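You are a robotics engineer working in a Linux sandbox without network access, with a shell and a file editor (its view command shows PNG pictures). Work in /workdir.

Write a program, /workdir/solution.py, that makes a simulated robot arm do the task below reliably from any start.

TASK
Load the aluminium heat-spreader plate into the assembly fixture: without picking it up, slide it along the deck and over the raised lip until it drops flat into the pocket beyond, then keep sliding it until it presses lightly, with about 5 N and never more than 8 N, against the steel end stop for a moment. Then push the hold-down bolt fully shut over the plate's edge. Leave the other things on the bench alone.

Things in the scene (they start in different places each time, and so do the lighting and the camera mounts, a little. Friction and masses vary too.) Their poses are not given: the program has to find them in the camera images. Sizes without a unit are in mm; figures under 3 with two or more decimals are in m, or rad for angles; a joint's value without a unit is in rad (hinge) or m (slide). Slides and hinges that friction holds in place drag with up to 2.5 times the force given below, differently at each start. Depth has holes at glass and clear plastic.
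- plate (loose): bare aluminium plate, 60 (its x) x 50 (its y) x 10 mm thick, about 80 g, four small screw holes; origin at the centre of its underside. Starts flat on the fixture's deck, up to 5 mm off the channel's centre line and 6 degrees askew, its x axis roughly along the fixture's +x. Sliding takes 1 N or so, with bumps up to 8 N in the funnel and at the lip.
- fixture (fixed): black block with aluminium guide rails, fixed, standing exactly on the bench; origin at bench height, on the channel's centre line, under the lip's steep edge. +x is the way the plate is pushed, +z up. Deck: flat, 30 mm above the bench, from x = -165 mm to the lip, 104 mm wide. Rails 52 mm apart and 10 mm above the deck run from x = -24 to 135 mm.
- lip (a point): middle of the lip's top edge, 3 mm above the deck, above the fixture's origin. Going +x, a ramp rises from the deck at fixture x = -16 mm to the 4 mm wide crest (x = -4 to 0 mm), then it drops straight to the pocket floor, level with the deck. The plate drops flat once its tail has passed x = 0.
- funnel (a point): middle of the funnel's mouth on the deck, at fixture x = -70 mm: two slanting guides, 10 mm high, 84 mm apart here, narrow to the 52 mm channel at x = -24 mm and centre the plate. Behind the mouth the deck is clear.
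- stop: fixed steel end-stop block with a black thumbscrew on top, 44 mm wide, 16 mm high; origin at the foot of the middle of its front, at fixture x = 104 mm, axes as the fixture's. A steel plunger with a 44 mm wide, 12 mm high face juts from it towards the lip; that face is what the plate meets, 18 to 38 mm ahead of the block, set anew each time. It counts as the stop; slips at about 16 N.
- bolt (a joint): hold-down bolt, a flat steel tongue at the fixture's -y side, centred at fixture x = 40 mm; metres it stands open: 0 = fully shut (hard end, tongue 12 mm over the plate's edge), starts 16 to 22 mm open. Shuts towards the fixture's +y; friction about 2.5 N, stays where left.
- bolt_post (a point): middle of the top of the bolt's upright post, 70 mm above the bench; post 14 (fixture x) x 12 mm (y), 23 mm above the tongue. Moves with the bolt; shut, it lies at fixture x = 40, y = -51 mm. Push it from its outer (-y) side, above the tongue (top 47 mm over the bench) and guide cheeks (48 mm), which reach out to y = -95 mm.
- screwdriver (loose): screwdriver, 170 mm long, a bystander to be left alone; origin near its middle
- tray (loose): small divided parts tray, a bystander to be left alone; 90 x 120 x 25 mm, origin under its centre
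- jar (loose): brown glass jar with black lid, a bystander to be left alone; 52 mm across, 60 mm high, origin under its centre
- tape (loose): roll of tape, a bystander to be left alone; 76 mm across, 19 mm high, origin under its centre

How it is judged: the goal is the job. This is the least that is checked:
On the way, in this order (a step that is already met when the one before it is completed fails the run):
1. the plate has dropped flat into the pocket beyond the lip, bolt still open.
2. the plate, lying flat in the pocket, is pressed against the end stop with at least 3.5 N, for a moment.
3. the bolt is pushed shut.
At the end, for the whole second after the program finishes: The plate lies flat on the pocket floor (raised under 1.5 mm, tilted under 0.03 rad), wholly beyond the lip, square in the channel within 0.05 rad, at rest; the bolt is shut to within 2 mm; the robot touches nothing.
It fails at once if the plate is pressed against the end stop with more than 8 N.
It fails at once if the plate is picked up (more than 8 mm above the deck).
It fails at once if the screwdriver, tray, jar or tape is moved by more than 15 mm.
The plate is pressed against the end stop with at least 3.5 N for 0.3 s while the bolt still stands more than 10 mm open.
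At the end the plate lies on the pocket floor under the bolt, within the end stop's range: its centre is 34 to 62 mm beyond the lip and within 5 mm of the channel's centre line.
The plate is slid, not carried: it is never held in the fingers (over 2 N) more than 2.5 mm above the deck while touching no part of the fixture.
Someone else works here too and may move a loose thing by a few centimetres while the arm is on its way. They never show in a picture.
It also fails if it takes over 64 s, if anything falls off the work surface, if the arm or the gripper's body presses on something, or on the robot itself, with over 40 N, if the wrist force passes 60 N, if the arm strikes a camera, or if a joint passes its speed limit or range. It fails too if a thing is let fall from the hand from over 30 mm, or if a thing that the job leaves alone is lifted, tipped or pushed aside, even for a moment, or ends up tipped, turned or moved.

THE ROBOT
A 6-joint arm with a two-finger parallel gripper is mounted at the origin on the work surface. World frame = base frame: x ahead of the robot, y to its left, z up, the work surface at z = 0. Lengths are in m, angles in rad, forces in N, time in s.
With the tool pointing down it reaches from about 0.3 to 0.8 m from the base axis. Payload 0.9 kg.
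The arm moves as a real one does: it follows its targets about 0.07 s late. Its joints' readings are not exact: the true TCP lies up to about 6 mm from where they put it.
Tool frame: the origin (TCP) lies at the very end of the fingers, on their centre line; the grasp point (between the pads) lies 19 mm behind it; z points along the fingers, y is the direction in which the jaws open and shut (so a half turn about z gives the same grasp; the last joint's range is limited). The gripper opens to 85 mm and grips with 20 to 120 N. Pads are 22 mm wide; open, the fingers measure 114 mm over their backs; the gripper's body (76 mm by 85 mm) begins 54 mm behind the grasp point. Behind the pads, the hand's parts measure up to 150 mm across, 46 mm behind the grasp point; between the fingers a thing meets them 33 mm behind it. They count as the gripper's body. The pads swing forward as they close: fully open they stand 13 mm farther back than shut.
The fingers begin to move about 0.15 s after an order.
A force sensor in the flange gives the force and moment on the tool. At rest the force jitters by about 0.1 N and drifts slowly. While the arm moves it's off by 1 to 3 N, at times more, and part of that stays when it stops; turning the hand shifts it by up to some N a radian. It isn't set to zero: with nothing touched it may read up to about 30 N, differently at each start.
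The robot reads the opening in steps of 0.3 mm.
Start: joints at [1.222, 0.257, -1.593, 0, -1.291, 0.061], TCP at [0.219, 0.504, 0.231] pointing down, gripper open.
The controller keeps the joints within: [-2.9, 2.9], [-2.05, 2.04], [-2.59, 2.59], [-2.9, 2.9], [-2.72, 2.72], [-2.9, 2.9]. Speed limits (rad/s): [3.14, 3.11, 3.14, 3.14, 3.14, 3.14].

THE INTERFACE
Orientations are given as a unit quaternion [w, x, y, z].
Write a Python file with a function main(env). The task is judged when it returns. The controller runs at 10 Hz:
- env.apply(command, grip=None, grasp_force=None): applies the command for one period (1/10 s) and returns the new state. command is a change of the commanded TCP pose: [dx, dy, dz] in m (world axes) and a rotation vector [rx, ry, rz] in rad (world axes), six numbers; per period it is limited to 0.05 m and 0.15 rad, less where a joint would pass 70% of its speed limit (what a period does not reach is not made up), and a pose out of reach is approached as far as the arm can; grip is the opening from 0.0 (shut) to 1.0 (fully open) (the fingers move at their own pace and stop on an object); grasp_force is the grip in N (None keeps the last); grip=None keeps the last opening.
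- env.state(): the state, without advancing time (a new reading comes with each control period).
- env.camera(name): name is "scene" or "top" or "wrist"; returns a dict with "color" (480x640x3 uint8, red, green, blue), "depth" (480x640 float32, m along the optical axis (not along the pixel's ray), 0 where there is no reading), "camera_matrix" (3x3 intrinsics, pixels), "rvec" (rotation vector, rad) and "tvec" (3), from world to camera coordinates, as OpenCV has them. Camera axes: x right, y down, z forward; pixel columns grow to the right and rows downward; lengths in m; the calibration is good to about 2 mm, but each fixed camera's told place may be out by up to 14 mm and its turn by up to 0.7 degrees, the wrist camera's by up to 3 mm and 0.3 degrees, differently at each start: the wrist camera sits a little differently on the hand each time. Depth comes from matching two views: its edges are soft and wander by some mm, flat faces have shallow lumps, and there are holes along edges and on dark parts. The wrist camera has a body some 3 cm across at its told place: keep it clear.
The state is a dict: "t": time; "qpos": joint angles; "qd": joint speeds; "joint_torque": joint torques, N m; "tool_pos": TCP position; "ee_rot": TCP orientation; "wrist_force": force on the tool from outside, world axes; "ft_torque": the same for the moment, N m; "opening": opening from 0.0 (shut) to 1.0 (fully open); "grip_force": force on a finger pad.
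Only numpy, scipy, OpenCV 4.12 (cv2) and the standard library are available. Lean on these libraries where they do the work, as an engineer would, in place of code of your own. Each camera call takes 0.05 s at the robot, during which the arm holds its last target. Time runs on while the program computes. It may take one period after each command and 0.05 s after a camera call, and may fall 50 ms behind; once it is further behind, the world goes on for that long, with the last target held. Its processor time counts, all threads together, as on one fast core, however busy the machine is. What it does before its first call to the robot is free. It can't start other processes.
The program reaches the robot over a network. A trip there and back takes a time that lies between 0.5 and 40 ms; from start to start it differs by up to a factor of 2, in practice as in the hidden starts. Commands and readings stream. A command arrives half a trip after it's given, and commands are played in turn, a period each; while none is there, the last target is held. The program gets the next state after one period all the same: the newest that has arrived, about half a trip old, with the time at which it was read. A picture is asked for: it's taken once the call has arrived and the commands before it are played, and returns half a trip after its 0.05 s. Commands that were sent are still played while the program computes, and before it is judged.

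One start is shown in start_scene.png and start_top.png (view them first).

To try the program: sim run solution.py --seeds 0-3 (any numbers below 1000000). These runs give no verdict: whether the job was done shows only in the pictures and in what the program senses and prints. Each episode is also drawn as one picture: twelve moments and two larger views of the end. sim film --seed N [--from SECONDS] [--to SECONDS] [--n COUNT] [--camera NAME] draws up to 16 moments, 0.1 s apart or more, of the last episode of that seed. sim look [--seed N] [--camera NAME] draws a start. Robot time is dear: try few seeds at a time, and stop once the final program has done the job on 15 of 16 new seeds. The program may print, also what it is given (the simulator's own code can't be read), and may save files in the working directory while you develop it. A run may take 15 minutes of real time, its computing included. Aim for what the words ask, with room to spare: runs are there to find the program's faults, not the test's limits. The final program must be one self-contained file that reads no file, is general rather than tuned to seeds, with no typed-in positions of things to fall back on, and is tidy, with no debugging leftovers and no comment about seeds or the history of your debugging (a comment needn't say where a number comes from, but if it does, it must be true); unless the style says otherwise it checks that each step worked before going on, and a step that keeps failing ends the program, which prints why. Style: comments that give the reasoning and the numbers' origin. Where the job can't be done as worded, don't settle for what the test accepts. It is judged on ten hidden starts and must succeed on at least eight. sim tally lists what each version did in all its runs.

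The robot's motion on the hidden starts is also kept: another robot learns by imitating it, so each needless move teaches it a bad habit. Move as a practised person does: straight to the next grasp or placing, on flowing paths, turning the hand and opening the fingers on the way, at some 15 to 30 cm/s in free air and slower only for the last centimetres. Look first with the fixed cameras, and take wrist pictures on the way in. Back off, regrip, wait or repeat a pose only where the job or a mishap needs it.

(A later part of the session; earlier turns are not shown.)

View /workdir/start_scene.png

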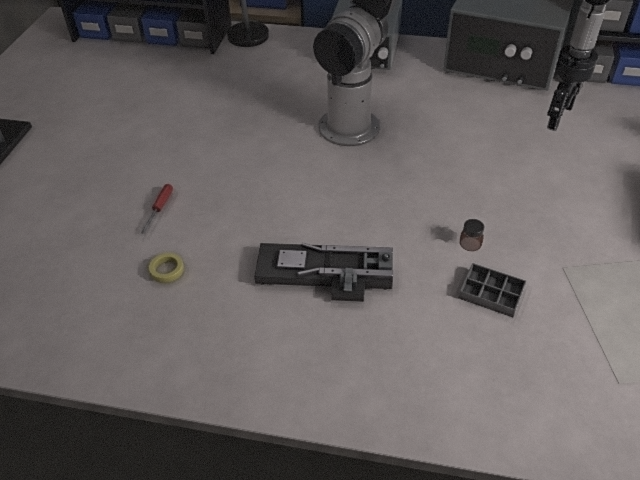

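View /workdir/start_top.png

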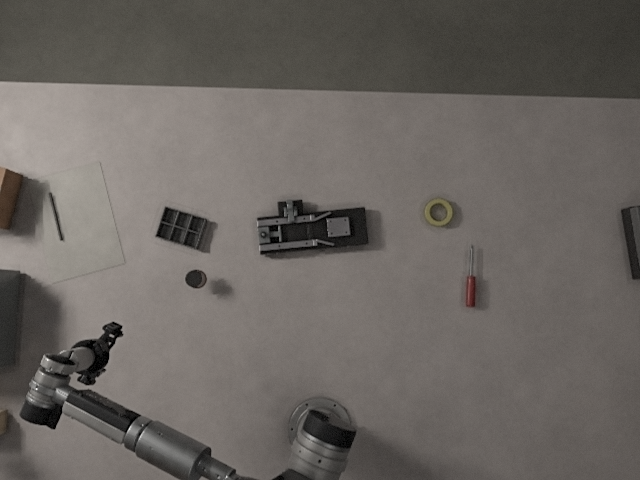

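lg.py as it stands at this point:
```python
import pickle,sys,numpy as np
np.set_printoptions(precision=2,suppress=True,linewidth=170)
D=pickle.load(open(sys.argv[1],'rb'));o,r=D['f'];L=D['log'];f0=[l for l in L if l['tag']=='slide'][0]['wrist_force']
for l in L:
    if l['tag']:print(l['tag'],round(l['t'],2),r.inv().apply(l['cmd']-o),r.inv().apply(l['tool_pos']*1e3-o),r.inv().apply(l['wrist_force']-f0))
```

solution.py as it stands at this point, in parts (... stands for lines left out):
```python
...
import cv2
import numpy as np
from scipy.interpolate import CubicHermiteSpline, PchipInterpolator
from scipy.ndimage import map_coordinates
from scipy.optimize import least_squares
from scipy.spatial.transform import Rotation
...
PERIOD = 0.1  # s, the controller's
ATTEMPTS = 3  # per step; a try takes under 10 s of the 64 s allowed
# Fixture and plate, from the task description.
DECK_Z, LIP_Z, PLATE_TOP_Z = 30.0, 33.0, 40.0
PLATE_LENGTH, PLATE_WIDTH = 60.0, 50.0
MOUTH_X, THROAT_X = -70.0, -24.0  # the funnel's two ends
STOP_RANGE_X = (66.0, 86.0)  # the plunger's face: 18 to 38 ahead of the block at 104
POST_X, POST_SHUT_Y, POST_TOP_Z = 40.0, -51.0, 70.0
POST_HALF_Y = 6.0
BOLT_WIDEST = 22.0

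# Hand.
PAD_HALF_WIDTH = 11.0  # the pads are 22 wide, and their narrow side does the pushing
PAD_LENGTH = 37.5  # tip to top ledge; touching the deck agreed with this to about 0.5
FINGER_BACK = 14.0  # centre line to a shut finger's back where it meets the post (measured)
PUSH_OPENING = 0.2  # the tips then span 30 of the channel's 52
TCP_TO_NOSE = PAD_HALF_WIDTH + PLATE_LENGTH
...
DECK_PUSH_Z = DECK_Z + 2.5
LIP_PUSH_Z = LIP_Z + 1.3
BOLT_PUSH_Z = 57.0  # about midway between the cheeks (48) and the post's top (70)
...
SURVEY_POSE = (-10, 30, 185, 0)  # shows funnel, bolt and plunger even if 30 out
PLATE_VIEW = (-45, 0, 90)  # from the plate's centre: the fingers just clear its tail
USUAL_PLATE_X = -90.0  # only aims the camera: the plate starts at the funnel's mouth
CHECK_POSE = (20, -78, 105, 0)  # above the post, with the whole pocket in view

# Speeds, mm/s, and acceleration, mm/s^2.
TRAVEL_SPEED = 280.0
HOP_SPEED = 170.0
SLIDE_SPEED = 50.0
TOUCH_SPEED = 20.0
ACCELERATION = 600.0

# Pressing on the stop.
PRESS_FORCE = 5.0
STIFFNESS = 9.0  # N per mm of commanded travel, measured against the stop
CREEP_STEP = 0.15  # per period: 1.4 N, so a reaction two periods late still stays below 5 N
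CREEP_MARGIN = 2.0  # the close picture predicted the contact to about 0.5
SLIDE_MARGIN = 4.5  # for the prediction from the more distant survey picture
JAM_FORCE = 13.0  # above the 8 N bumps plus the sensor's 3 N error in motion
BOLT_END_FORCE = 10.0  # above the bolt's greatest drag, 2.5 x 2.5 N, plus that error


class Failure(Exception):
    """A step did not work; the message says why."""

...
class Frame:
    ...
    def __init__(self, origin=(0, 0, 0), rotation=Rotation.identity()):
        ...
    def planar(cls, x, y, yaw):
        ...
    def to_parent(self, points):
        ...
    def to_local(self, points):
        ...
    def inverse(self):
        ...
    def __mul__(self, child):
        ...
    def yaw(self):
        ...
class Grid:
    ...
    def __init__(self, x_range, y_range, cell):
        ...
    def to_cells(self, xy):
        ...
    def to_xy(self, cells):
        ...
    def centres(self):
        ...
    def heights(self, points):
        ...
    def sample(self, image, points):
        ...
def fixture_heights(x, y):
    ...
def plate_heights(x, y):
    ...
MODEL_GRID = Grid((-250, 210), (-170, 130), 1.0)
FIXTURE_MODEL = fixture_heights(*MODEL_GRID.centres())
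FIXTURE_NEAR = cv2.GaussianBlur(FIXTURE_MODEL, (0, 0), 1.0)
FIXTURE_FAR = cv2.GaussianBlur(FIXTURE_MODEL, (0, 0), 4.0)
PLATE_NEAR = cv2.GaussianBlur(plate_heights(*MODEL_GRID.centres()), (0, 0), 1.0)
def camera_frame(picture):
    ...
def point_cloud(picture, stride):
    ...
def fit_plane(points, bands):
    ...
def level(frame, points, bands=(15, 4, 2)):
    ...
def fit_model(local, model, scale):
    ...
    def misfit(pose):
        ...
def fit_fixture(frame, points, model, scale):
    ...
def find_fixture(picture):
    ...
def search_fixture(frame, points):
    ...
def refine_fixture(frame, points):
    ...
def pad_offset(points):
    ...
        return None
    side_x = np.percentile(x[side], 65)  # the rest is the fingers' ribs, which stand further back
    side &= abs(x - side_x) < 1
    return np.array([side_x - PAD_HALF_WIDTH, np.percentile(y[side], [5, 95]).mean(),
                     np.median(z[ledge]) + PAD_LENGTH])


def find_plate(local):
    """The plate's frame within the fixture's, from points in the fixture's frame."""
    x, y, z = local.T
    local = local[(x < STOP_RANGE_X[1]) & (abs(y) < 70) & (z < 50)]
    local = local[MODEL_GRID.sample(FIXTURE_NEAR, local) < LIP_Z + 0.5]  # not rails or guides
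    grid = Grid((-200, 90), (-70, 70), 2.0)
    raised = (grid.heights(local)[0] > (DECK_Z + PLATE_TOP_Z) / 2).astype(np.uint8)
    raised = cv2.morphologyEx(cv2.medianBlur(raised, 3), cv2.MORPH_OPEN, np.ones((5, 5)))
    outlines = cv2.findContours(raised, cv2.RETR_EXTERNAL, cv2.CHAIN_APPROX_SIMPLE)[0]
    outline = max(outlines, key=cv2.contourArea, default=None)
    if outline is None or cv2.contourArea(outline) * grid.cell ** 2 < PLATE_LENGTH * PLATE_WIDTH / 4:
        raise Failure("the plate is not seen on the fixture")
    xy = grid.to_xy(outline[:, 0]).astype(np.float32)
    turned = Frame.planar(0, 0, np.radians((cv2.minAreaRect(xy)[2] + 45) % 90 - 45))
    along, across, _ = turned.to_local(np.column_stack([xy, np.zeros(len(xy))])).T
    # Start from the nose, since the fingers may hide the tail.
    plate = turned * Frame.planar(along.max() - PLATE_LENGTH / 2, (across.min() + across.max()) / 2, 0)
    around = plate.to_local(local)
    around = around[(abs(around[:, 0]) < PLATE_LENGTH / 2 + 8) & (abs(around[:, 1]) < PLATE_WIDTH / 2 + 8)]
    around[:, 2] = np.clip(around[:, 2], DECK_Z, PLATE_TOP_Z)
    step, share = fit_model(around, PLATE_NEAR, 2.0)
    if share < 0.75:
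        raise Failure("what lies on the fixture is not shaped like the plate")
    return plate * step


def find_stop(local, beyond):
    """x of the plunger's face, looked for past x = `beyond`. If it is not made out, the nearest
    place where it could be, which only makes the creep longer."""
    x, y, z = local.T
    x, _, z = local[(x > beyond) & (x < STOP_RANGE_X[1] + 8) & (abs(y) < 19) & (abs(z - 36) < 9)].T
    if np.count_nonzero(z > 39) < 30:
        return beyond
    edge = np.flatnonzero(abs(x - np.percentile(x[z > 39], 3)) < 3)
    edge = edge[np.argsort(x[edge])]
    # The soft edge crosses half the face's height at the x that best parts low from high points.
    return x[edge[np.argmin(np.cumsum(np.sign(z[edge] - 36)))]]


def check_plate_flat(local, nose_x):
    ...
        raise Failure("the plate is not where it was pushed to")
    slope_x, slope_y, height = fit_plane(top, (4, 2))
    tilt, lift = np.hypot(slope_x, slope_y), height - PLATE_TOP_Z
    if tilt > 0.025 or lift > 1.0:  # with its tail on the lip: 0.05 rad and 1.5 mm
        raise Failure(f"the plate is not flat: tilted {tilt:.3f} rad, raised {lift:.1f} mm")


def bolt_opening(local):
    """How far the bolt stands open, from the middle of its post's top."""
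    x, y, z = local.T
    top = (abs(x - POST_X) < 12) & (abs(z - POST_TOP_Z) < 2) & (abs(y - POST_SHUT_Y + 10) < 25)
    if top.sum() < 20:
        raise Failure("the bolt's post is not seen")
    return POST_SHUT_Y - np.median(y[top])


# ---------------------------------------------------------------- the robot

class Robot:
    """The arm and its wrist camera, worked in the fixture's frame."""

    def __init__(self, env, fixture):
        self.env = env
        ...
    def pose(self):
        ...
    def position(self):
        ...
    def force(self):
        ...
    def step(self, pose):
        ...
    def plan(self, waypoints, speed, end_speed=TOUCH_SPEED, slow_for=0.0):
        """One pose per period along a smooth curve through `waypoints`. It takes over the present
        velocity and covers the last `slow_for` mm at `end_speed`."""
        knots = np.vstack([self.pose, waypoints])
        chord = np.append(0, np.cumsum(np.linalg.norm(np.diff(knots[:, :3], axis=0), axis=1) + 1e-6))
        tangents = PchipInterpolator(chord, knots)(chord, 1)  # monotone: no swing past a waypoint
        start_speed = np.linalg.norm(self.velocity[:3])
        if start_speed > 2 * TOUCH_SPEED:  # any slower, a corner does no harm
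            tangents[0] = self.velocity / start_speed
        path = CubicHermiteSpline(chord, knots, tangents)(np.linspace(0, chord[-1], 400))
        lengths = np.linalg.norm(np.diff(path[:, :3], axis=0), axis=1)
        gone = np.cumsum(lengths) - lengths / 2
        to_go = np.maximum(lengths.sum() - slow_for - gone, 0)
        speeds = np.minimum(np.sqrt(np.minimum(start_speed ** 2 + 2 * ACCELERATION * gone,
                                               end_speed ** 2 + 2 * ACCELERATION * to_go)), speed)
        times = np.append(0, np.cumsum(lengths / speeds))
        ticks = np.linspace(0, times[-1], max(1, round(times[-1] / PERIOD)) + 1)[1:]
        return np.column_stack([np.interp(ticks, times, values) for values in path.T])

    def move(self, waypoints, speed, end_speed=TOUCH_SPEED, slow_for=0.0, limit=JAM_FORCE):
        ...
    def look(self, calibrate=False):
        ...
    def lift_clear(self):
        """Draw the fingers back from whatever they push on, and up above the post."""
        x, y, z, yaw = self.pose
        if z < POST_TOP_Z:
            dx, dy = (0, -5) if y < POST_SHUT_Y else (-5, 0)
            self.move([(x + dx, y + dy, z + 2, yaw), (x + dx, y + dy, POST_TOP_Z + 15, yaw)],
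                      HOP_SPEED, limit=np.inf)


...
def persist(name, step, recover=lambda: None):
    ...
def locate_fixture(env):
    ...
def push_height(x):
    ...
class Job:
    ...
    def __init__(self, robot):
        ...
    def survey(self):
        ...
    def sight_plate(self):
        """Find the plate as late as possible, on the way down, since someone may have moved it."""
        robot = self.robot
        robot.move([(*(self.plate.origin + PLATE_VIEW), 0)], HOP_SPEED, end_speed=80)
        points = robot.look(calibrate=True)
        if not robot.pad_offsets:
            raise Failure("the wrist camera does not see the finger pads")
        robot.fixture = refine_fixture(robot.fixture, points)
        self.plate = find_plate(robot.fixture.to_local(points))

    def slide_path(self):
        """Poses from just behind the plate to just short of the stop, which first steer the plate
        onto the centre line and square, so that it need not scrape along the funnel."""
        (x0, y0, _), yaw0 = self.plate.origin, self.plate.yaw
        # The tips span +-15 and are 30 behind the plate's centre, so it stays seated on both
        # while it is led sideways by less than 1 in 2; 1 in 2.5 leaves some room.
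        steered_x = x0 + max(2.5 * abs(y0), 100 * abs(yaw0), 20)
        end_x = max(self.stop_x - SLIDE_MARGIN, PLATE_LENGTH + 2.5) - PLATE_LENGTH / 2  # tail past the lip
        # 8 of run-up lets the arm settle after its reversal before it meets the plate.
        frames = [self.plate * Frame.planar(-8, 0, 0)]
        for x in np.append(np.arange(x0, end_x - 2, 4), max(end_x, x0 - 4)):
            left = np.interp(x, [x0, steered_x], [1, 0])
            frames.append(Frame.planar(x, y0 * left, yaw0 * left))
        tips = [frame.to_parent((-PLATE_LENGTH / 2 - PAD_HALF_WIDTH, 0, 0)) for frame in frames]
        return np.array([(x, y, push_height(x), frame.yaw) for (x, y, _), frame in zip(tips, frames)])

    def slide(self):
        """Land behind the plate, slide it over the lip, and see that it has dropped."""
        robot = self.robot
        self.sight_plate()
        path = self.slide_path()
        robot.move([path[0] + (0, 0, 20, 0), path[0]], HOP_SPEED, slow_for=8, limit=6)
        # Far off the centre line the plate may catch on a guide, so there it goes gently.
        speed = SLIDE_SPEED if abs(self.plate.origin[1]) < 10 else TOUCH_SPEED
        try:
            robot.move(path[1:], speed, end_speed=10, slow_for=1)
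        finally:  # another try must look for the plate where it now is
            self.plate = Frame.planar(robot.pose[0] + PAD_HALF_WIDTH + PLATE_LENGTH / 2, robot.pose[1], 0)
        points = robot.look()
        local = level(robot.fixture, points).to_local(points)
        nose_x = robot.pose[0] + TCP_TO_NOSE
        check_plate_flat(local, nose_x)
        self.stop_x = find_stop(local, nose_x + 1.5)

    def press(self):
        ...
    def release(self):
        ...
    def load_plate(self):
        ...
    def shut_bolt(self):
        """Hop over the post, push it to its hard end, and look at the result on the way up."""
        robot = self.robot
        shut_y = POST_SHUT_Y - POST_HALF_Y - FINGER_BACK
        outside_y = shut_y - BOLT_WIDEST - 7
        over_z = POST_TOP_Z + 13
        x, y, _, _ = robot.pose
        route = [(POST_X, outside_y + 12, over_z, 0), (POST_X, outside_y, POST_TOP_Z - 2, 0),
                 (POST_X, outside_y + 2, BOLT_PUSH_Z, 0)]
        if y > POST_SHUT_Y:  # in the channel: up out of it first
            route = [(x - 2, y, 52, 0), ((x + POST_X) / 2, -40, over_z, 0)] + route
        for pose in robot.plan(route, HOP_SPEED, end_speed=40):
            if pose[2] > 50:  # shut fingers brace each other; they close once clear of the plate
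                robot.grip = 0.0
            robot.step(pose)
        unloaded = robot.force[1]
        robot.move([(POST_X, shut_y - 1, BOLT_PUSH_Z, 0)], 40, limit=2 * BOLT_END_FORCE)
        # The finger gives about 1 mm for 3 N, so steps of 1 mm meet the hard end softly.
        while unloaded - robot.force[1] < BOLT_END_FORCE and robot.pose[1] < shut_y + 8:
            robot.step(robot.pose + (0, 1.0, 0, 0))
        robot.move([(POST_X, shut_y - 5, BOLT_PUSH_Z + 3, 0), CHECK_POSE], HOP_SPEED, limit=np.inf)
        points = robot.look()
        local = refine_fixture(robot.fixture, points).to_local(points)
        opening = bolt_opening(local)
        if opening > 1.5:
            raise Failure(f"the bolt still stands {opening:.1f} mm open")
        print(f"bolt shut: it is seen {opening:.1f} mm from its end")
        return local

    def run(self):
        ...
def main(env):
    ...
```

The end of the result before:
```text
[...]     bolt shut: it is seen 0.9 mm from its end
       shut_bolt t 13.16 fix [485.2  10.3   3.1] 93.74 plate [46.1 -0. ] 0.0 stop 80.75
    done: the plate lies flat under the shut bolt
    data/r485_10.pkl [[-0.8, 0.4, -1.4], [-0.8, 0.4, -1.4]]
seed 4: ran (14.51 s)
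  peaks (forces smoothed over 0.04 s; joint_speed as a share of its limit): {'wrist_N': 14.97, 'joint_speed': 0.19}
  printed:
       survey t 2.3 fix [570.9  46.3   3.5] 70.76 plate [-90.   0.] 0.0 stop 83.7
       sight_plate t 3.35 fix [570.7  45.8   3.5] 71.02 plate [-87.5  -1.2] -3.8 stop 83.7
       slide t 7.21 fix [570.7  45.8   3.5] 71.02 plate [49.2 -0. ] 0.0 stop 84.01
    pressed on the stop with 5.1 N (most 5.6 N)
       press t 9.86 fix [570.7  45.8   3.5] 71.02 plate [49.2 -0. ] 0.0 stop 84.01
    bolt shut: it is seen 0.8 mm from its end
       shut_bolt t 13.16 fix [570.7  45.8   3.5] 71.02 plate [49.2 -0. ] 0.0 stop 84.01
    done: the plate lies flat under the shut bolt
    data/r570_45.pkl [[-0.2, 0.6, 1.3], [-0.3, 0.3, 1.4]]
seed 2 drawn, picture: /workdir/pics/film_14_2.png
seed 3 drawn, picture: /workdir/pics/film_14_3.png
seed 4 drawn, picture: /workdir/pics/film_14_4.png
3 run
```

```bash
cd /workdir; python lg.py data/r503_17.pkl
```

View /workdir/pics/film_14_3.png

```text
survey 0.2 [364.45 423.08 228.87] [366.87 425.93 229.01] [-0.36  1.89 -1.99]
survey 0.3 [357.48 415.46 227.96] [362.49 421.65 227.76] [-0.15  1.93 -2.32]
survey 0.4 [346.41 403.37 226.53] [353.68 411.93 226.91] [-0.26  1.98 -2.26]
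survey 0.5 [331.24 386.8  224.56] [340.91 397.57 225.83] [-0.78  1.44 -1.83]
survey 0.6 [312.64 366.48 222.15] [324.46 379.43 223.97] [-0.04  1.99 -2.31]
survey 0.7 [293.67 345.75 219.69] [305.57 358.75 221.79] [ 0.76  0.25 -1.45]
survey 0.8 [274.7  325.03 217.22] [286.54 337.82 219.56] [-0.43  1.62 -0.36]
survey 0.9 [255.72 304.3  214.76] [267.55 317.03 217.16] [-1.04  0.61 -1.45]
survey 1.0 [236.75 283.57 212.3 ] [248.57 296.32 214.7 ] [ 0.29  1.56 -0.82]
survey 1.1 [217.78 262.84 209.84] [229.63 275.58 212.29] [-0.61  0.94 -1.51]
survey 1.2 [198.8  242.12 207.38] [210.66 254.86 209.86] [-0.5   2.28 -2.03]
survey 1.3 [179.83 221.39 204.92] [191.68 234.15 207.4 ] [-1.61  0.73 -2.15]
survey 1.4 [160.86 200.66 202.45] [172.74 213.41 205.01] [-0.93  0.03 -3.23]
survey 1.5 [141.88 179.94 199.99] [153.76 192.7  202.55] [-0.82  0.18 -2.81]
survey 1.6 [122.91 159.21 197.53] [134.81 171.96 200.58] [ 0.89  1.27 -2.42]
survey 1.7 [103.94 138.48 195.07] [115.8  151.23 199.57] [-0.62  0.93 -2.17]
survey 1.8 [ 84.97 117.75 192.61] [ 95.53 131.85 196.  ] [-0.63  1.6  -2.1 ]
survey 1.9 [ 65.99  97.03 190.15] [ 76.26 111.66 193.05] [-0.55  1.68 -0.08]
survey 2.0 [ 47.02  76.3  187.69] [ 57.42  90.97 190.69] [ 0.52  2.85 -2.31]
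survey 2.1 [ 28.05  55.57 185.22] [ 38.54  70.34 188.3 ] [ 0.07  0.83 -2.39]
survey 2.2 [ 10.45  36.35 182.94] [ 20.03  50.22 185.91] [ 0.42  1.92 -2.59]
survey 2.3 [ -3.12  21.53 181.18] [  3.64  32.62 183.61] [-0.32  0.15 -1.72]
sight_plate 2.45 [-16.22  10.77 177.76] [ -9.74  18.65 180.98] [ 0.51  1.99 -2.08]
sight_plate 2.55 [-30.49   3.87 170.84] [-21.44   9.35 176.91] [-0.41  1.61 -1.31]
sight_plate 2.65 [-44.77   0.37 161.66] [-35.12   1.57 170.67] [ 0.39  0.65 -1.87]
sight_plate 2.75 [-58.64  -0.84 151.29] [-49.35  -1.55 161.15] [ 1.14  1.09 -2.41]
sight_plate 2.85 [-72.12  -0.72 140.35] [-63.51  -1.64 149.37] [-0.01  1.95 -2.17]
sight_plate 2.95 [-85.37   0.06 129.16] [-77.17  -0.87 137.41] [-0.96  0.96 -1.49]
sight_plate 3.05 [-98.57   0.97 117.92] [-90.36   0.16 125.71] [-1.33  0.72 -1.32]
sight_plate 3.15 [-111.9     1.53  106.81] [-103.62    1.03  114.29] [-0.2  -0.1  -0.88]
sight_plate 3.25 [-124.99    1.19   96.49] [-116.92    1.35  103.34] [-0.79  1.24 -1.6 ]
sight_plate 3.35 [-134.08    0.13   89.86] [-128.83    1.     94.1 ] [-0.99 -0.11 -1.41]
slide 3.51 [-139.3     1.95   76.71] [-136.37   -0.3    85.63] [0. 0. 0.]
slide 3.61 [-137.04    5.79   59.86] [-138.41    2.14   71.76] [-1.1   1.06 -1.02]
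slide 3.71 [-136.39    6.46   47.17] [-138.33    5.98   55.63] [-1.08  1.53 -1.77]
slide 3.81 [-136.39    6.46   40.89] [-137.93    6.91   44.62] [ 0.03  1.93 -1.53]
slide 3.91 [-136.39    6.46   38.73] [-137.4     6.69   39.94] [-0.44  1.06 -1.45]
slide 4.01 [-136.39    6.46   36.66] [-136.78    6.08   38.6 ] [-0.31  0.26 -1.51]
slide 4.11 [-136.39    6.46   34.58] [-136.36    5.9    36.93] [-0.56  0.68 -1.1 ]
slide 4.21 [-136.39    6.46   32.5 ] [-136.17    6.09   34.69] [-0.45  1.57 -0.91]
slide 4.31 [-132.14    6.23   32.5 ] [-134.8     6.55   32.94] [-1.    0.5  -1.64]
slide 4.41 [-127.23    5.5    32.5 ] [-130.42    7.4    32.17] [-0.63  0.75 -1.3 ]
slide 4.51 [-122.49    4.03   32.5 ] [-125.3     6.98   31.75] [-0.72  2.63 -1.32]
slide 4.61 [-117.73    2.65   32.5 ] [-120.15    4.09   32.22] [-1.61  0.34 -1.61]
slide 4.71 [-112.96    1.27   32.5 ] [-115.37    2.32   32.55] [-1.5   0.52 -1.3 ]
slide 4.81 [-108.2    0.    32.5] [-110.64    0.86   32.73] [ 0.21  0.65 -2.68]
slide 4.91 [-103.23   -0.     32.5 ] [-105.82   -0.05   32.79] [-1.15  0.91 -2.43]
slide 5.01 [-98.27  -0.    32.5 ] [-100.91    0.05   32.86] [-0.91  0.84 -3.01]
slide 5.11 [-93.31  -0.    32.5 ] [-95.89   0.01  33.01] [-1.48  0.45 -2.76]
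slide 5.21 [-88.34  -0.    32.5 ] [-90.93  -0.04  33.05] [-1.54  1.32 -2.13]
slide 5.31 [-83.38  -0.    32.5 ] [-85.96   0.01  33.04] [-0.38  1.54 -2.75]
slide 5.41 [-78.42   0.    32.5 ] [-81.03   0.02  33.03] [-0.34  2.09 -1.57]
slide 5.51 [-73.46   0.    32.5 ] [-76.07  -0.01  33.04] [-1.46  2.27 -1.98]
slide 5.61 [-68.49   0.    32.5 ] [-71.07  -0.04  33.05] [-0.72  1.3  -2.  ]
slide 5.71 [-63.53  -0.    32.5 ] [-66.11  -0.04  33.05] [-1.18  0.25 -1.51]
slide 5.81 [-58.57  -0.    32.5 ] [-61.15  -0.01  33.05] [-0.88  1.32 -2.08]
slide 5.91 [-53.6  -0.   32.5] [-56.19   0.    33.05] [-1.07  1.26 -1.44]
slide 6.01 [-48.64  -0.    32.6 ] [-51.25   0.03  33.07] [-0.87  1.59 -1.91]
slide 6.11 [-43.69   0.    32.94] [-46.3    0.04  33.24] [-0.8   1.39 -1.91]
slide 6.21 [-38.74   0.    33.28] [-41.35   0.05  33.61] [-1.24  1.53 -1.71]
slide 6.31 [-33.79   0.    33.62] [-36.35  -0.05  34.01] [-1.28  0.94 -1.91]
slide 6.41 [-28.84   0.    33.96] [-31.34  -0.24  34.42] [-1.06  1.21 -2.31]
slide 6.51 [-23.89  -0.    34.27] [-26.4   -0.12  34.66] [-1.36  1.4  -1.7 ]
slide 6.61 [-18.92  -0.    34.3 ] [-21.45  -0.08  34.86] [-1.09  1.27 -2.87]
slide 6.71 [-13.96  -0.    34.3 ] [-16.5   -0.07  34.88] [-0.63 -0.02 -2.92]
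slide 6.81 [-9.   0.  34.3] [-11.56  -0.02  34.83] [-0.48 -0.23 -1.31]
slide 6.91 [-5.32  0.   34.3 ] [-7.   -0.05 34.84] [-0.62  1.51 -1.56]
slide 7.01 [-4.33  0.   34.3 ] [-4.24  0.02 34.78] [-0.76  0.81 -1.12]
press 7.16 [-2.83  0.   34.3 ] [-3.41  0.03 34.85] [-1.17  1.39 -1.67]
press 7.26 [-2.05  0.   34.3 ] [-2.3  -0.04 34.85] [-1.17  1.68 -1.66]
press 7.36 [-1.66 -0.   34.3 ] [-1.59 -0.05 34.86] [-0.69  1.81 -1.61]
press 7.46 [-1.47  0.   34.3 ] [-1.26 -0.01 34.85] [-0.38  1.64 -1.66]
press 7.56 [-1.32  0.   34.3 ] [-1.08 -0.02 34.85] [-0.91  1.68 -1.72]
press 7.66 [-1.17  0.   34.3 ] [-0.93 -0.01 34.85] [-0.62  1.41 -1.8 ]
press 7.76 [-1.02  0.   34.3 ] [-0.78 -0.02 34.85] [-1.13  1.67 -2.1 ]
press 7.86 [-0.87  0.   34.3 ] [-0.6  -0.01 34.85] [-1.01  1.76 -1.79]
press 7.96 [-0.72 -0.   34.3 ] [-0.44 -0.01 34.86] [-0.92  1.36 -1.85]
press 8.06 [-0.57  0.   34.3 ] [-0.3  -0.02 34.84] [-0.92  1.39 -1.79]
press 8.16 [-0.42 -0.   34.3 ] [-0.15 -0.04 34.87] [-0.57  1.42 -1.88]
press 8.26 [-0.27  0.   34.3 ] [ 0.   -0.02 34.85] [-0.81  1.48 -2.12]
press 8.36 [-0.12  0.   34.3 ] [ 0.17 -0.02 34.86] [-0.9   1.68 -2.06]
press 8.46 [ 0.03  0.   34.3 ] [ 0.3  -0.02 34.85] [-0.65  1.08 -2.11]
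press 8.56 [ 0.18  0.   34.3 ] [ 0.44 -0.01 34.85] [-1.01  1.12 -2.05]
press 8.66 [ 0.33  0.   34.3 ] [ 0.59 -0.03 34.85] [-1.01  1.09 -1.99]
press 8.76 [ 0.48  0.   34.3 ] [ 0.77 -0.01 34.85] [-0.99  1.2  -2.25]
press 8.86 [ 0.63  0.   34.3 ] [ 0.86 -0.01 34.85] [-2.01  0.7  -1.81]
press 8.96 [ 0.78  0.   34.3 ] [ 0.9  -0.   34.85] [-2.6   0.65 -1.77]
press 9.06 [ 0.93  0.   34.3 ] [ 0.93 -0.04 34.85] [-3.19  0.49 -1.55]
press 9.16 [ 1.05  0.   34.3 ] [ 0.95 -0.02 34.84] [-4.07  0.06 -1.88]
press 9.26 [ 1.13 -0.   34.3 ] [ 1.   -0.02 34.84] [-4.5   0.2  -1.55]
press 9.36 [ 1.19 -0.   34.3 ] [ 1.02 -0.04 34.85] [-5.61 -0.1  -1.38]
press 9.46 [ 1.21  0.   34.3 ] [ 1.05 -0.04 34.85] [-5.91  0.17 -0.83]
press 9.56 [ 1.21  0.   34.3 ] [ 1.03 -0.03 34.82] [-6.44  0.08 -1.19]
press 9.66 [ 1.21  0.   34.3 ] [ 1.03 -0.04 34.83] [-6.31 -0.1  -1.  ]
press 9.76 [ 1.21  0.   34.3 ] [ 1.04 -0.04 34.84] [-6.48  0.26 -1.06]
press 9.86 [ 1.21  0.   34.3 ] [ 1.06 -0.03 34.83] [-6.31 -0.02 -1.25]
press 9.96 [ 1.21  0.   34.3 ] [ 1.04 -0.02 34.83] [-6.3   0.15 -1.38]
press 10.06 [ 1.21  0.   34.3 ] [ 1.03 -0.02 34.82] [-6.39 -0.01 -1.1 ]
release 10.16 [ 0.21  0.   34.3 ] [ 1.05 -0.05 34.84] [-6.17  0.15 -1.32]
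release 10.26 [-0.79  0.   34.3 ] [ 1.03 -0.03 34.83] [-6.63 -0.04 -1.24]
release 10.36 [-1.79  0.   34.3 ] [ 1.02 -0.05 34.83] [-5.79 -0.38 -1.34]
release 10.46 [-2.79  0.   34.3 ] [ 0.63 -0.23 34.85] [-0.9   0.97 -1.94]
release 10.56 [-3.79  0.   34.3 ] [-0.62 -0.58 34.77] [-0.64  0.86 -1.76]
shut_bolt 10.66 [-4.54  0.   38.16] [-2.41 -0.51 35.05] [ 0.36  0.38 -2.81]
shut_bolt 10.76 [-5.64  0.   47.6 ] [-4.34  0.37 40.5 ] [-0.11  0.88 -2.92]
shut_bolt 10.86 [-3.68 -3.32 61.54] [-5.72  1.32 51.31] [-1.16  2.23 -1.85]
shut_bolt 10.96 [  2.85 -13.79  72.28] [-2.5  -5.81 65.82] [-0.91  0.69 -1.11]
shut_bolt 11.06 [ 10.41 -26.33  79.65] [  3.82 -19.07  78.56] [-0.73  1.3  -0.91]
shut_bolt 11.16 [ 18.25 -40.27  83.  ] [ 11.31 -32.69  85.22] [-0.03  1.13 -1.19]
shut_bolt 11.26 [ 26.32 -54.58  83.  ] [ 19.06 -46.68  87.11] [-0.14  0.67 -1.72]
shut_bolt 11.36 [ 34.11 -69.04  83.  ] [ 26.83 -60.81  86.72] [-1.4   1.69 -2.57]
shut_bolt 11.46 [ 39.67 -84.44  83.  ] [ 34.01 -75.4   86.51] [-0.07  1.38 -1.47]
shut_bolt 11.56 [ 40.   -97.46  75.15] [ 39.82 -89.94  84.09] [ 0.22  0.77 -1.22]
shut_bolt 11.66 [ 40.   -99.75  63.41] [ 39.93 -97.74  74.11] [-0.32  0.48 -1.4 ]
shut_bolt 11.76 [ 40. -98.  57.] [ 39.98 -99.53  63.36] [ 0.76  0.14 -1.42]
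shut_bolt 11.86 [ 40.   -95.56  53.92] [ 39.48 -98.44  58.21] [-0.48  0.78 -1.71]
shut_bolt 11.96 [ 40.   -91.58  53.3 ] [ 38.39 -94.98  54.06] [-0.21  0.55 -1.05]
shut_bolt 12.06 [ 40.   -87.56  53.83] [ 38.22 -89.88  51.86] [-0.91  0.83 -2.73]
shut_bolt 12.16 [ 40.   -83.61  54.75] [ 39.04 -86.65  53.31] [-0.95 -2.5  -5.49]
shut_bolt 12.26 [ 40.   -79.67  55.76] [ 39.6  -82.69  55.17] [-1.81 -3.15 -5.38]
shut_bolt 12.36 [ 40.   -75.7   56.62] [ 39.95 -78.53  56.48] [-0.69 -2.86 -5.03]
shut_bolt 12.46 [ 40. -72.  57.] [ 40.14 -74.5   57.33] [-1.51 -3.3  -5.21]
shut_bolt 12.56 [ 40. -71.  57.] [ 40.35 -71.78  58.05] [-1.3  -1.96 -3.14]
shut_bolt 12.66 [ 40. -70.  57.] [ 40.42 -70.95  58.12] [-1.87 -2.25 -1.35]
shut_bolt 12.76 [ 40. -69.  57.] [ 40.42 -70.12  58.04] [-1.98 -2.2   0.04]
shut_bolt 12.86 [ 40. -68.  57.] [ 40.49 -69.49  58.08] [-3.06 -4.39 -0.4 ]
shut_bolt 12.96 [ 40. -67.  57.] [ 40.51 -69.37  58.22] [-3.48 -8.12 -1.97]
shut_bolt 13.06 [ 40. -66.  57.] [ 40.55 -69.21  58.31] [ -4.32 -10.8   -3.71]
shut_bolt 13.16 [ 40.   -69.86  57.67] [ 40.59 -69.26  58.42] [-5.16 -9.24 -6.03]
shut_bolt 13.26 [ 39.63 -76.55  62.88] [ 41.36 -69.67  60.96] [ 0.65  2.61 -1.87]
shut_bolt 13.36 [ 34.14 -77.63  77.02] [ 40.11 -74.01  67.46] [ 0.33  0.43 -3.14]
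shut_bolt 13.46 [ 27.12 -77.94  91.21] [ 33.18 -74.85  79.48] [-0.65  0.78 -1.86]
shut_bolt 13.56 [ 22.24 -78.   100.68] [ 26.41 -76.88  94.51] [-0.21  0.82 -1.61]
shut_bolt 13.66 [ 20. -78. 105.] [ 22.15 -77.98 103.67] [-0.12  0.28 -1.39]
```

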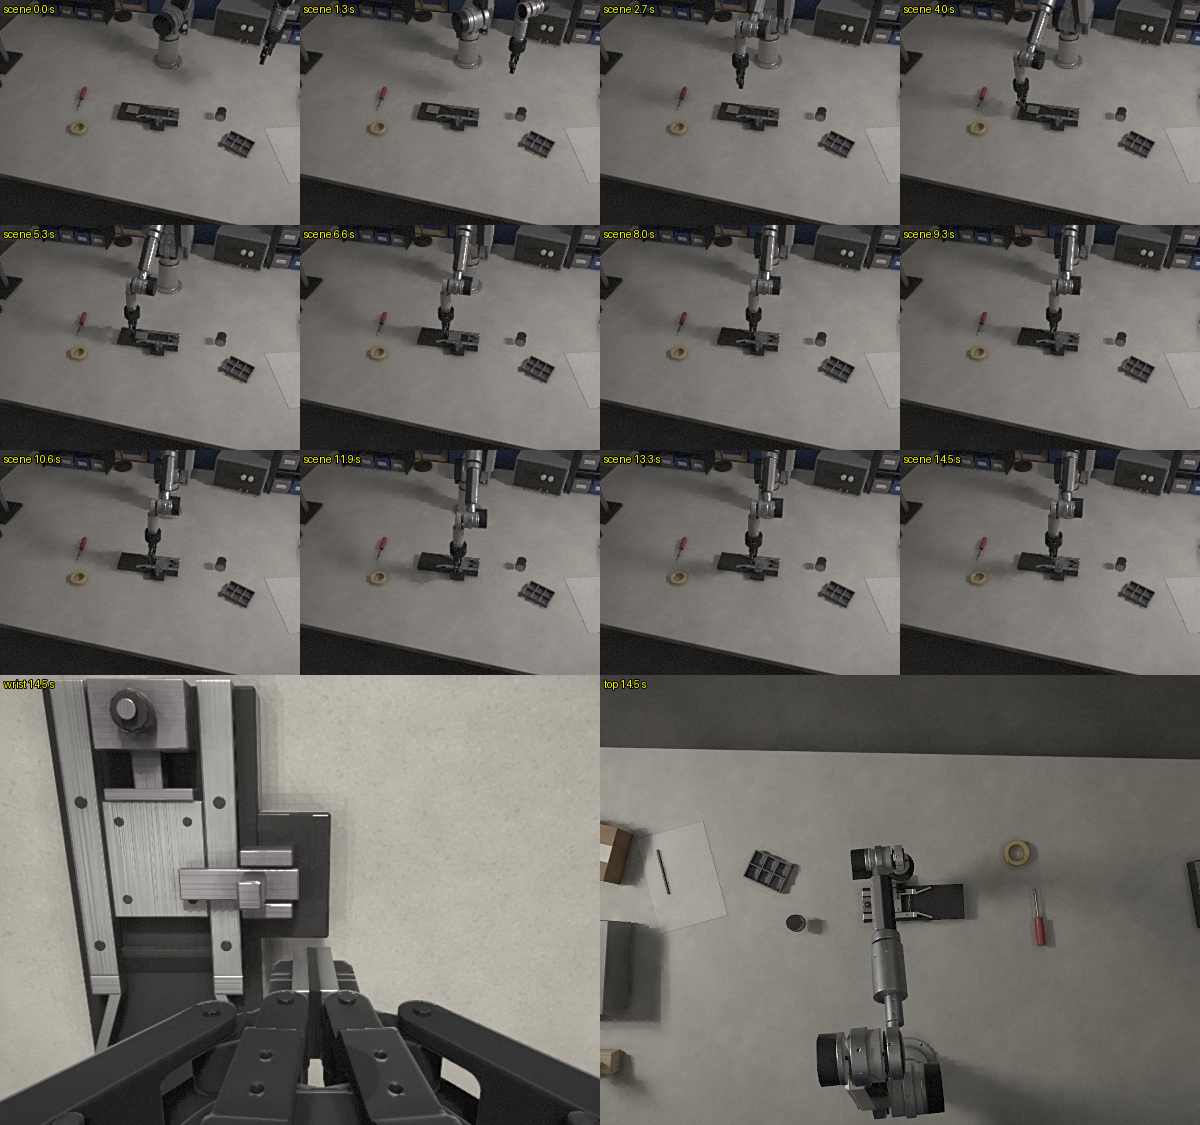

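```bash
cd /workdir; python - <<'E'
import re
s=open('solution.py').read()
def rep(a,b):
    global s
    assert s.count(a)==1,a
    s=s.replace(a,b)
rep('''def find_plate(local):
    """The plate's frame within the fixture's, from points in the fixture's frame."""
    x, y, z = local.T
    local = local[(x < STOP_RANGE_X[1]) &''','''def find_plate(local, stop_x):
    """The plate's frame within the fixture's, from points in the fixture's frame."""
    x, y, z = local.T
    local = local[(x < stop_x) &''')
rep("find_plate(robot.fixture.to_local(points))","find_plate(robot.fixture.to_local(points), self.stop_x)")
rep('''def find_stop(local, beyond):''','''def step_edge(along, z, half_height):
    """Where a soft step rises through half its height: the place that best parts low from high."""
    order = np.argsort(along)
    return along[order[np.argmin(np.cumsum(np.sign(z[order] - half_height)))]]


def find_stop(local, beyond):''')
rep('''    edge = np.flatnonzero(abs(x - np.percentile(x[z > 39], 3)) < 3)
    edge = edge[np.argsort(x[edge])]
    # The soft edge crosses half the face's height at the x that best parts low from high points.
    return x[edge[np.argmin(np.cumsum(np.sign(z[edge] - 36)))]]
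''','''    near = abs(x - np.percentile(x[z > 39], 3)) < 3  # the face is 42 high and about 6 thick
    return step_edge(x[near], z[near], 36)
''')
a=s.index('def bolt_opening');b=s.index('# ---------------------------------------------------------------- the robot')
s=s[:a]+'''def bolt_opening(local):
    """How far the bolt stands open, from where its tongue (47 high) ends over plate or rail (40)."""
    x, y, z = local.T
    _, y, z = local[(abs(x - POST_X) < 6) & (y > -42) & (y < 0) & (abs(z - 43.5) < 6)].T
    if min(np.count_nonzero(z > 45), np.count_nonzero(z < 42)) < 20:
        raise Failure("the end of the bolt's tongue is not seen")
    return TONGUE_SHUT_Y + step_edge(-y, z, 43.5)


'''+s[b:]
rep("BOLT_WIDEST = 22.0\n","TONGUE_SHUT_Y = -13.0  # 12 over the plate's edge\nBOLT_WIDEST = 22.0\n")
rep('''end_speed ** 2 + 2 * ACCELERATION * to_go)), speed)''','''end_speed ** 2 + 2 * ACCELERATION * to_go)), speed)''')
rep('''        speeds = np.minimum(np.sqrt(np.minimum(start_speed ** 2 + 2 * ACCELERATION * gone,
                                               end_speed ** 2 + 2 * ACCELERATION * to_go)), speed)
''','''        speeds = np.sqrt(np.minimum(start_speed ** 2 + 2 * ACCELERATION * gone,
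                                    end_speed ** 2 + 2 * ACCELERATION * to_go)).clip(1, speed)
''')
rep('''        # while it is led sideways by less than 1 in 2; 1 in 2.5 leaves some room.
        steered_x = x0 + max(2.5 * abs(y0), 100 * abs(yaw0), 20)
''','''        # while they move sideways by less than 1 in 2; 1 in 2.5 leaves some room.
        steered_x = x0 + max(2.5 * (abs(y0) + abs(yaw0) * PLATE_LENGTH / 2), 20)
''')
rep("slow_for=8, limit=6)","slow_for=8, limit=LANDING_FORCE)")
rep("JAM_FORCE = 13.0","LANDING_FORCE = 8.0  # well above the sensor's 3 N error in motion\nJAM_FORCE = 13.0")
rep("above the 8 N bumps plus the sensor's 3 N error in motion","above the 8 N bumps plus that error")
rep("# Pressing on the stop.","# Forces, and the creep up to the stop.")
rep('''        finally:  # another try must look for the plate where it now is
            self.plate = Frame.planar(robot.pose[0] + PAD_HALF_WIDTH + PLATE_LENGTH / 2, robot.pose[1], 0)
''','''        finally:  # another try must look for the plate where it now is
            pushed_x = robot.pose[0] + PAD_HALF_WIDTH + PLATE_LENGTH / 2
            self.plate = Frame.planar(max(pushed_x, self.plate.origin[0]), robot.pose[1], 0)
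''')
rep("nose_x = robot.pose[0] + TCP_TO_NOSE","nose_x = self.plate.origin[0] + PLATE_LENGTH / 2")
a=s.index("        route = [(POST_X, outside_y + 12");b=s.index("        # The finger gives about")
s=s[:a]+'''        route = [(POST_X, outside_y + 12, over_z, 0), (POST_X, outside_y, POST_TOP_Z - 2, 0),
                 (POST_X, outside_y + 6, BOLT_PUSH_Z, 0), (POST_X, shut_y + 1, BOLT_PUSH_Z, 0)]
        if y > POST_SHUT_Y:  # in the channel: up out of it first
            route = [(x - 2, y, 52, 0), ((x + POST_X) / 2, -40, over_z, 0)] + route
        robot.grip = 0.0  # shut fingers brace each other
        unloaded = robot.force[1]
        robot.move(route, HOP_SPEED, end_speed=BOLT_SPEED, slow_for=BOLT_WIDEST + 6,
                   limit=2 * BOLT_END_FORCE)
'''+s[b:]
rep("TOUCH_SPEED = 20.0\n","BOLT_SPEED = 35.0\nTOUCH_SPEED = 20.0\n")
rep('''            self.move([(x + dx, y + dy, z + 2, yaw), (x + dx, y + dy, POST_TOP_Z + 15, yaw)],
                      HOP_SPEED, limit=np.inf)
''','''            self.move([(x + dx, y + dy, z, yaw)], TOUCH_SPEED / 2, limit=np.inf)
            self.move([(x + dx, y + dy, POST_TOP_Z + 15, yaw)], HOP_SPEED, limit=np.inf)
''')
open('solution.py','w').write(s)
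E
cat > off.py <<'E'
from solution import *
import pickle,glob,sys
np.set_printoptions(precision=2,suppress=True,linewidth=170)
for n in sorted(glob.glob('data/r*.pkl')):
    D=pickle.load(open(n,'rb'));f=Frame(*D['f']);m=Frame(*D['mount']);off=np.mean(D['off'],0)
    def pts(c):return (camera_frame(c)*m.inverse()).to_parent(m.to_parent(point_cloud(c,2))-off)
    P=pts(D['pics'][-1][2]);g=refine_fixture(f,P);L=g.to_local(P)
    top=D['pics'][0][2];ft=find_fixture(top);T=camera_frame(top).to_parent(point_cloud(top,1));Lt=level(ft,T,(50,15,8)).to_local(T)
    gray=top['color'].mean(2)[top['depth']>0];w=(Lt[:,0]>-160)&(Lt[:,0]<-40)&(abs(Lt[:,1])<np.interp(Lt[:,0],[-80,-40],[42,26]))&(Lt[:,2]>20)
    b=w&(gray>np.percentile(gray[w],[10,90]).mean())
    pl=find_plate(f.to_local(pts([c for _,t,c in D['pics'] if t=='sight_plate'][0])),66)
    c=L[(abs(L[:,0]-42)<14)&(L[:,1]>-9)&(L[:,1]<21)]
    F=np.array([f.rotation.inv().apply(l['wrist_force']) for l in D['log']]);tg=np.array([l['tag'] for l in D['log']]);Z=np.array([f.to_local(l['tool_pos']*1e3) for l in D['log']])
    sl=F[tg=='slide'];pr=-F[tg=='press'][:,0];bo=Z[tg=='shut_bolt']
    print(n,'bolt',round(bolt_opening(L),2),'plane',fit_plane(c-[42,0,0],(4,2))*[1e3,1e3,1],'top plate',Lt[b].mean(0)[:2],'wrist',pl.origin[:2],
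      'slideF',np.abs(sl-np.median(sl,0)).max(0),'minz',round(Z[tg=='slide'][:,2].min(),1),'n',len(pr),'pressmax',round(pr.max()-np.median(pr[2:9]),1),'boltz',round(bo[bo[:,1]<-65][:,2].min(),1))
E
python off.py; cat solution.py dev_tail.py > dev.py; rm data/r*; sim run dev.py --seeds 10-15; python off.py
```

```text
data/r485_10.pkl bolt -0.75 plane [ 0.42 -1.42 40.05] top plate [-93.79   0.9 ] wrist [-95.17  -0.48] slideF [1.24 1.05 1.67] minz 30.8 n 25 pressmax 5.3 boltz 52.2
data/r503_17.pkl bolt -0.89 plane [-2.75 -2.17 39.84] top plate [-85.49   1.66] wrist [-87.58   2.2 ] slideF [1.08 1.49 1.67] minz 31.8 n 30 pressmax 5.6 boltz 51.9
data/r570_45.pkl bolt -0.61 plane [-2.6   3.98 39.88] top plate [-87.12  -3.98] wrist [-87.5   -1.15] slideF [2.63 0.99 2.18] minz 31.7 n 26 pressmax 5.4 boltz 51.8
seed 10: ran (14.81 s)
  peaks (forces smoothed over 0.04 s; joint_speed as a share of its limit): {'wrist_N': 12.38, 'joint_speed': 0.21}
  printed:
       survey t 2.4 fix [572.    7.    3.1] 73.86 plate [-90.   0.] 0.0 stop 73.47
       sight_plate t 3.45 fix [572.2   6.1   3.5] 73.92 plate [-89.   -3.6] 3.8 stop 73.47
       slide t 7.21 fix [572.2   6.1   3.5] 73.92 plate [39. -0.] 0.0 stop 74.74
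    pressed on the stop with 5.3 N (most 5.6 N)
       press t 10.26 fix [572.2   6.1   3.5] 73.92 plate [39. -0.] 0.0 stop 74.74
    bolt shut: it is seen -0.6 mm from its end
       shut_bolt t 13.46 fix [572.2   6.1   3.5] 73.92 plate [39. -0.] 0.0 stop 74.74
    done: the plate lies flat under the shut bolt
    data/r572_6.pkl [[-2.4, -1.4, 0.7], [-2.3, -1.5, 0.6]]
seed 11: ran (14.72 s)
  peaks (forces smoothed over 0.04 s; joint_speed as a share of its limit): {'wrist_N': 15.3, 'joint_speed': 0.21}
  printed:
       survey t 2.21 fix [490.8  44.6   2.9] 68.17 plate [-90.   0.] 0.0 stop 84.59
       sight_plate t 3.26 fix [490.9  43.8   2.8] 67.96 plate [-94.1   4.1] -3.5 stop 84.59
       slide t 7.31 fix [490.9  43.8   2.8] 67.96 plate [50.1 -0. ] 0.0 stop 85.84
    pressed on the stop with 5.1 N (most 5.5 N)
       press t 9.96 fix [490.9  43.8   2.8] 67.96 plate [50.1 -0. ] 0.0 stop 85.84
    bolt shut: it is seen -0.3 mm from its end
       shut_bolt t 13.36 fix [490.9  43.8   2.8] 67.96 plate [50.1 -0. ] 0.0 stop 85.84
    done: the plate lies flat under the shut bolt
    data/r490_43.pkl [[-3.2, 1.2, 0.4], [-3.1, 1.0, 0.2]]
seed 12: ran (14.66 s, 0.05 s of it while the program computed)
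  peaks (forces smoothed over 0.04 s; joint_speed as a share of its limit): {'wrist_N': 14.72, 'joint_speed': 0.21}
  printed:
       survey t 2.05 fix [501.7 103.5   3.7] 75.03 plate [-90.   0.] 0.0 stop 84.14
       sight_plate t 3.21 fix [502.4 103.1   3.8] 75.1 plate [-91.7  -2.9] -4.4 stop 84.14
       slide t 7.16 fix [502.4 103.1   3.8] 75.1 plate [49.6  0. ] 0.0 stop 83.89
    pressed on the stop with 4.8 N (most 5.1 N)
       press t 10.01 fix [502.4 103.1   3.8] 75.1 plate [49.6  0. ] 0.0 stop 83.89
    bolt shut: it is seen -0.4 mm from its end
       shut_bolt t 13.31 fix [502.4 103.1   3.8] 75.1 plate [49.6  0. ] 0.0 stop 83.89
    done: the plate lies flat under the shut bolt
    data/r502_103.pkl [[0.1, -0.0, -2.1], [0.2, 0.0, -2.3]]
seed 13: ran (15.26 s, 0.05 s of it while the program computed)
  peaks (forces smoothed over 0.04 s; joint_speed as a share of its limit): {'wrist_N': 14.92, 'joint_speed': 0.21}
  printed:
       survey t 2.25 fix [563.8  91.6   5.2] 78.78 plate [-90.   0.] 0.0 stop 84.36
       sight_plate t 3.41 fix [564.2  90.1   5.3] 78.83 plate [-94.6   4.4] -5.2 stop 84.36
       slide t 7.46 fix [564.2  90.1   5.3] 78.83 plate [49.9 -0. ] 0.0 stop 84.96
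    pressed on the stop with 5.0 N (most 5.3 N)
       press t 10.41 fix [564.2  90.1   5.3] 78.83 plate [49.9 -0. ] 0.0 stop 84.96
    bolt shut: it is seen -0.4 mm from its end
       shut_bolt t 13.91 fix [564.2  90.1   5.3] 78.83 plate [49.9 -0. ] 0.0 stop 84.96
    done: the plate lies flat under the shut bolt
    data/r564_90.pkl [[-0.7, 1.7, -1.9], [-0.8, 1.6, -2.0]]
seed 14: ran (14.61 s)
  peaks (forces smoothed over 0.04 s; joint_speed as a share of its limit): {'wrist_N': 9.52, 'joint_speed': 0.29}
  printed:
       survey t 2.4 fix [559.5  26.7   3.9] 106.36 plate [-90.   0.] 0.0 stop 74.57
       sight_plate t 3.45 fix [559.7  26.    4.1] 106.53 plate [-87.4   0.8] 2.1 stop 74.57
       slide t 7.11 fix [559.7  26.    4.1] 106.53 plate [40.1  0. ] 0.0 stop 75.4
    pressed on the stop with 5.1 N (most 5.3 N)
       press t 9.96 fix [559.7  26.    4.1] 106.53 plate [40.1  0. ] 0.0 stop 75.4
    bolt shut: it is seen -0.7 mm from its end
       shut_bolt t 13.26 fix [559.7  26.    4.1] 106.53 plate [40.1  0. ] 0.0 stop 75.4
    done: the plate lies flat under the shut bolt
    data/r559_26.pkl [[-2.0, 1.0, -1.0], [-2.1, 0.9, -1.2]]
seed 15: ran (14.31 s)
  peaks (forces smoothed over 0.04 s; joint_speed as a share of its limit): {'wrist_N': 14.59, 'joint_speed': 0.19}
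  printed:
       survey t 2.1 fix [545.8  85.6   3.9] 68.89 plate [-90.   0.] 0.0 stop 74.45
       sight_plate t 3.16 fix [546.3  85.3   3.6] 69.17 plate [-88.4  -3.3] -2.1 stop 74.45
       slide t 6.81 fix [546.3  85.3   3.6] 69.17 plate [40.  0.] 0.0 stop 75.58
    pressed on the stop with 4.9 N (most 5.0 N)
       press t 9.66 fix [546.3  85.3   3.6] 69.17 plate [40.  0.] 0.0 stop 75.58
    bolt shut: it is seen 0.4 mm from its end
       shut_bolt t 12.96 fix [546.3  85.3   3.6] 69.17 plate [40.  0.] 0.0 stop 75.58
    done: the plate lies flat under the shut bolt
    data/r546_85.pkl [[-0.5, -2.5, -2.4], [-0.4, -2.4, -2.4]]
seed 10 drawn, picture: /workdir/pics/film_20_10.png
seed 11 drawn, picture: /workdir/pics/film_20_11.png
seed 12 drawn, picture: /workdir/pics/film_20_12.png
seed 13 drawn, picture: /workdir/pics/film_20_13.png
seed 14 drawn, picture: /workdir/pics/film_20_14.png
seed 15 drawn, picture: /workdir/pics/film_20_15.png
6 run
data/r490_43.pkl bolt -0.26 plane [ 4.82  2.11 40.01] top plate [-93.7    4.48] wrist [-94.08   4.07] slideF [1.74 1.44 2.41] minz 31.8 n 26 pressmax 5.7 boltz 55.7
data/r502_103.pkl bolt -0.36 plane [-2.31 -1.76 39.98] top plate [-90.91  -1.49] wrist [-91.71  -2.94] slideF [1.19 1.16 1.57] minz 31.6 n 28 pressmax 5.2 boltz 56.0
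data/r546_85.pkl bolt 0.44 plane [-0.58 -1.46 39.93] top plate [-86.87  -5.14] wrist [-88.42  -3.34] slideF [1.3  1.32 1.36] minz 31.5 n 28 pressmax 5.0 boltz 56.2
data/r559_26.pkl bolt -0.7 plane [-5.94 -4.56 39.96] top plate [-85.58   1.69] wrist [-87.43   0.76] slideF [1.14 1.32 1.51] minz 30.2 n 28 pressmax 5.4 boltz 56.1
data/r564_90.pkl bolt -0.43 plane [-2.96  6.69 39.67] top plate [-95.9    3.62] wrist [-94.59   4.39] slideF [1.49 1.41 1.58] minz 31.7 n 29 pressmax 5.6 boltz 56.0
data/r572_6.pkl bolt -0.64 plane [-1.64 -4.24 40.03] top plate [-89.62  -1.84] wrist [-88.98  -3.62] slideF [1.03 1.22 2.01] minz 30.7 n 30 pressmax 5.4 boltz 56.4
```

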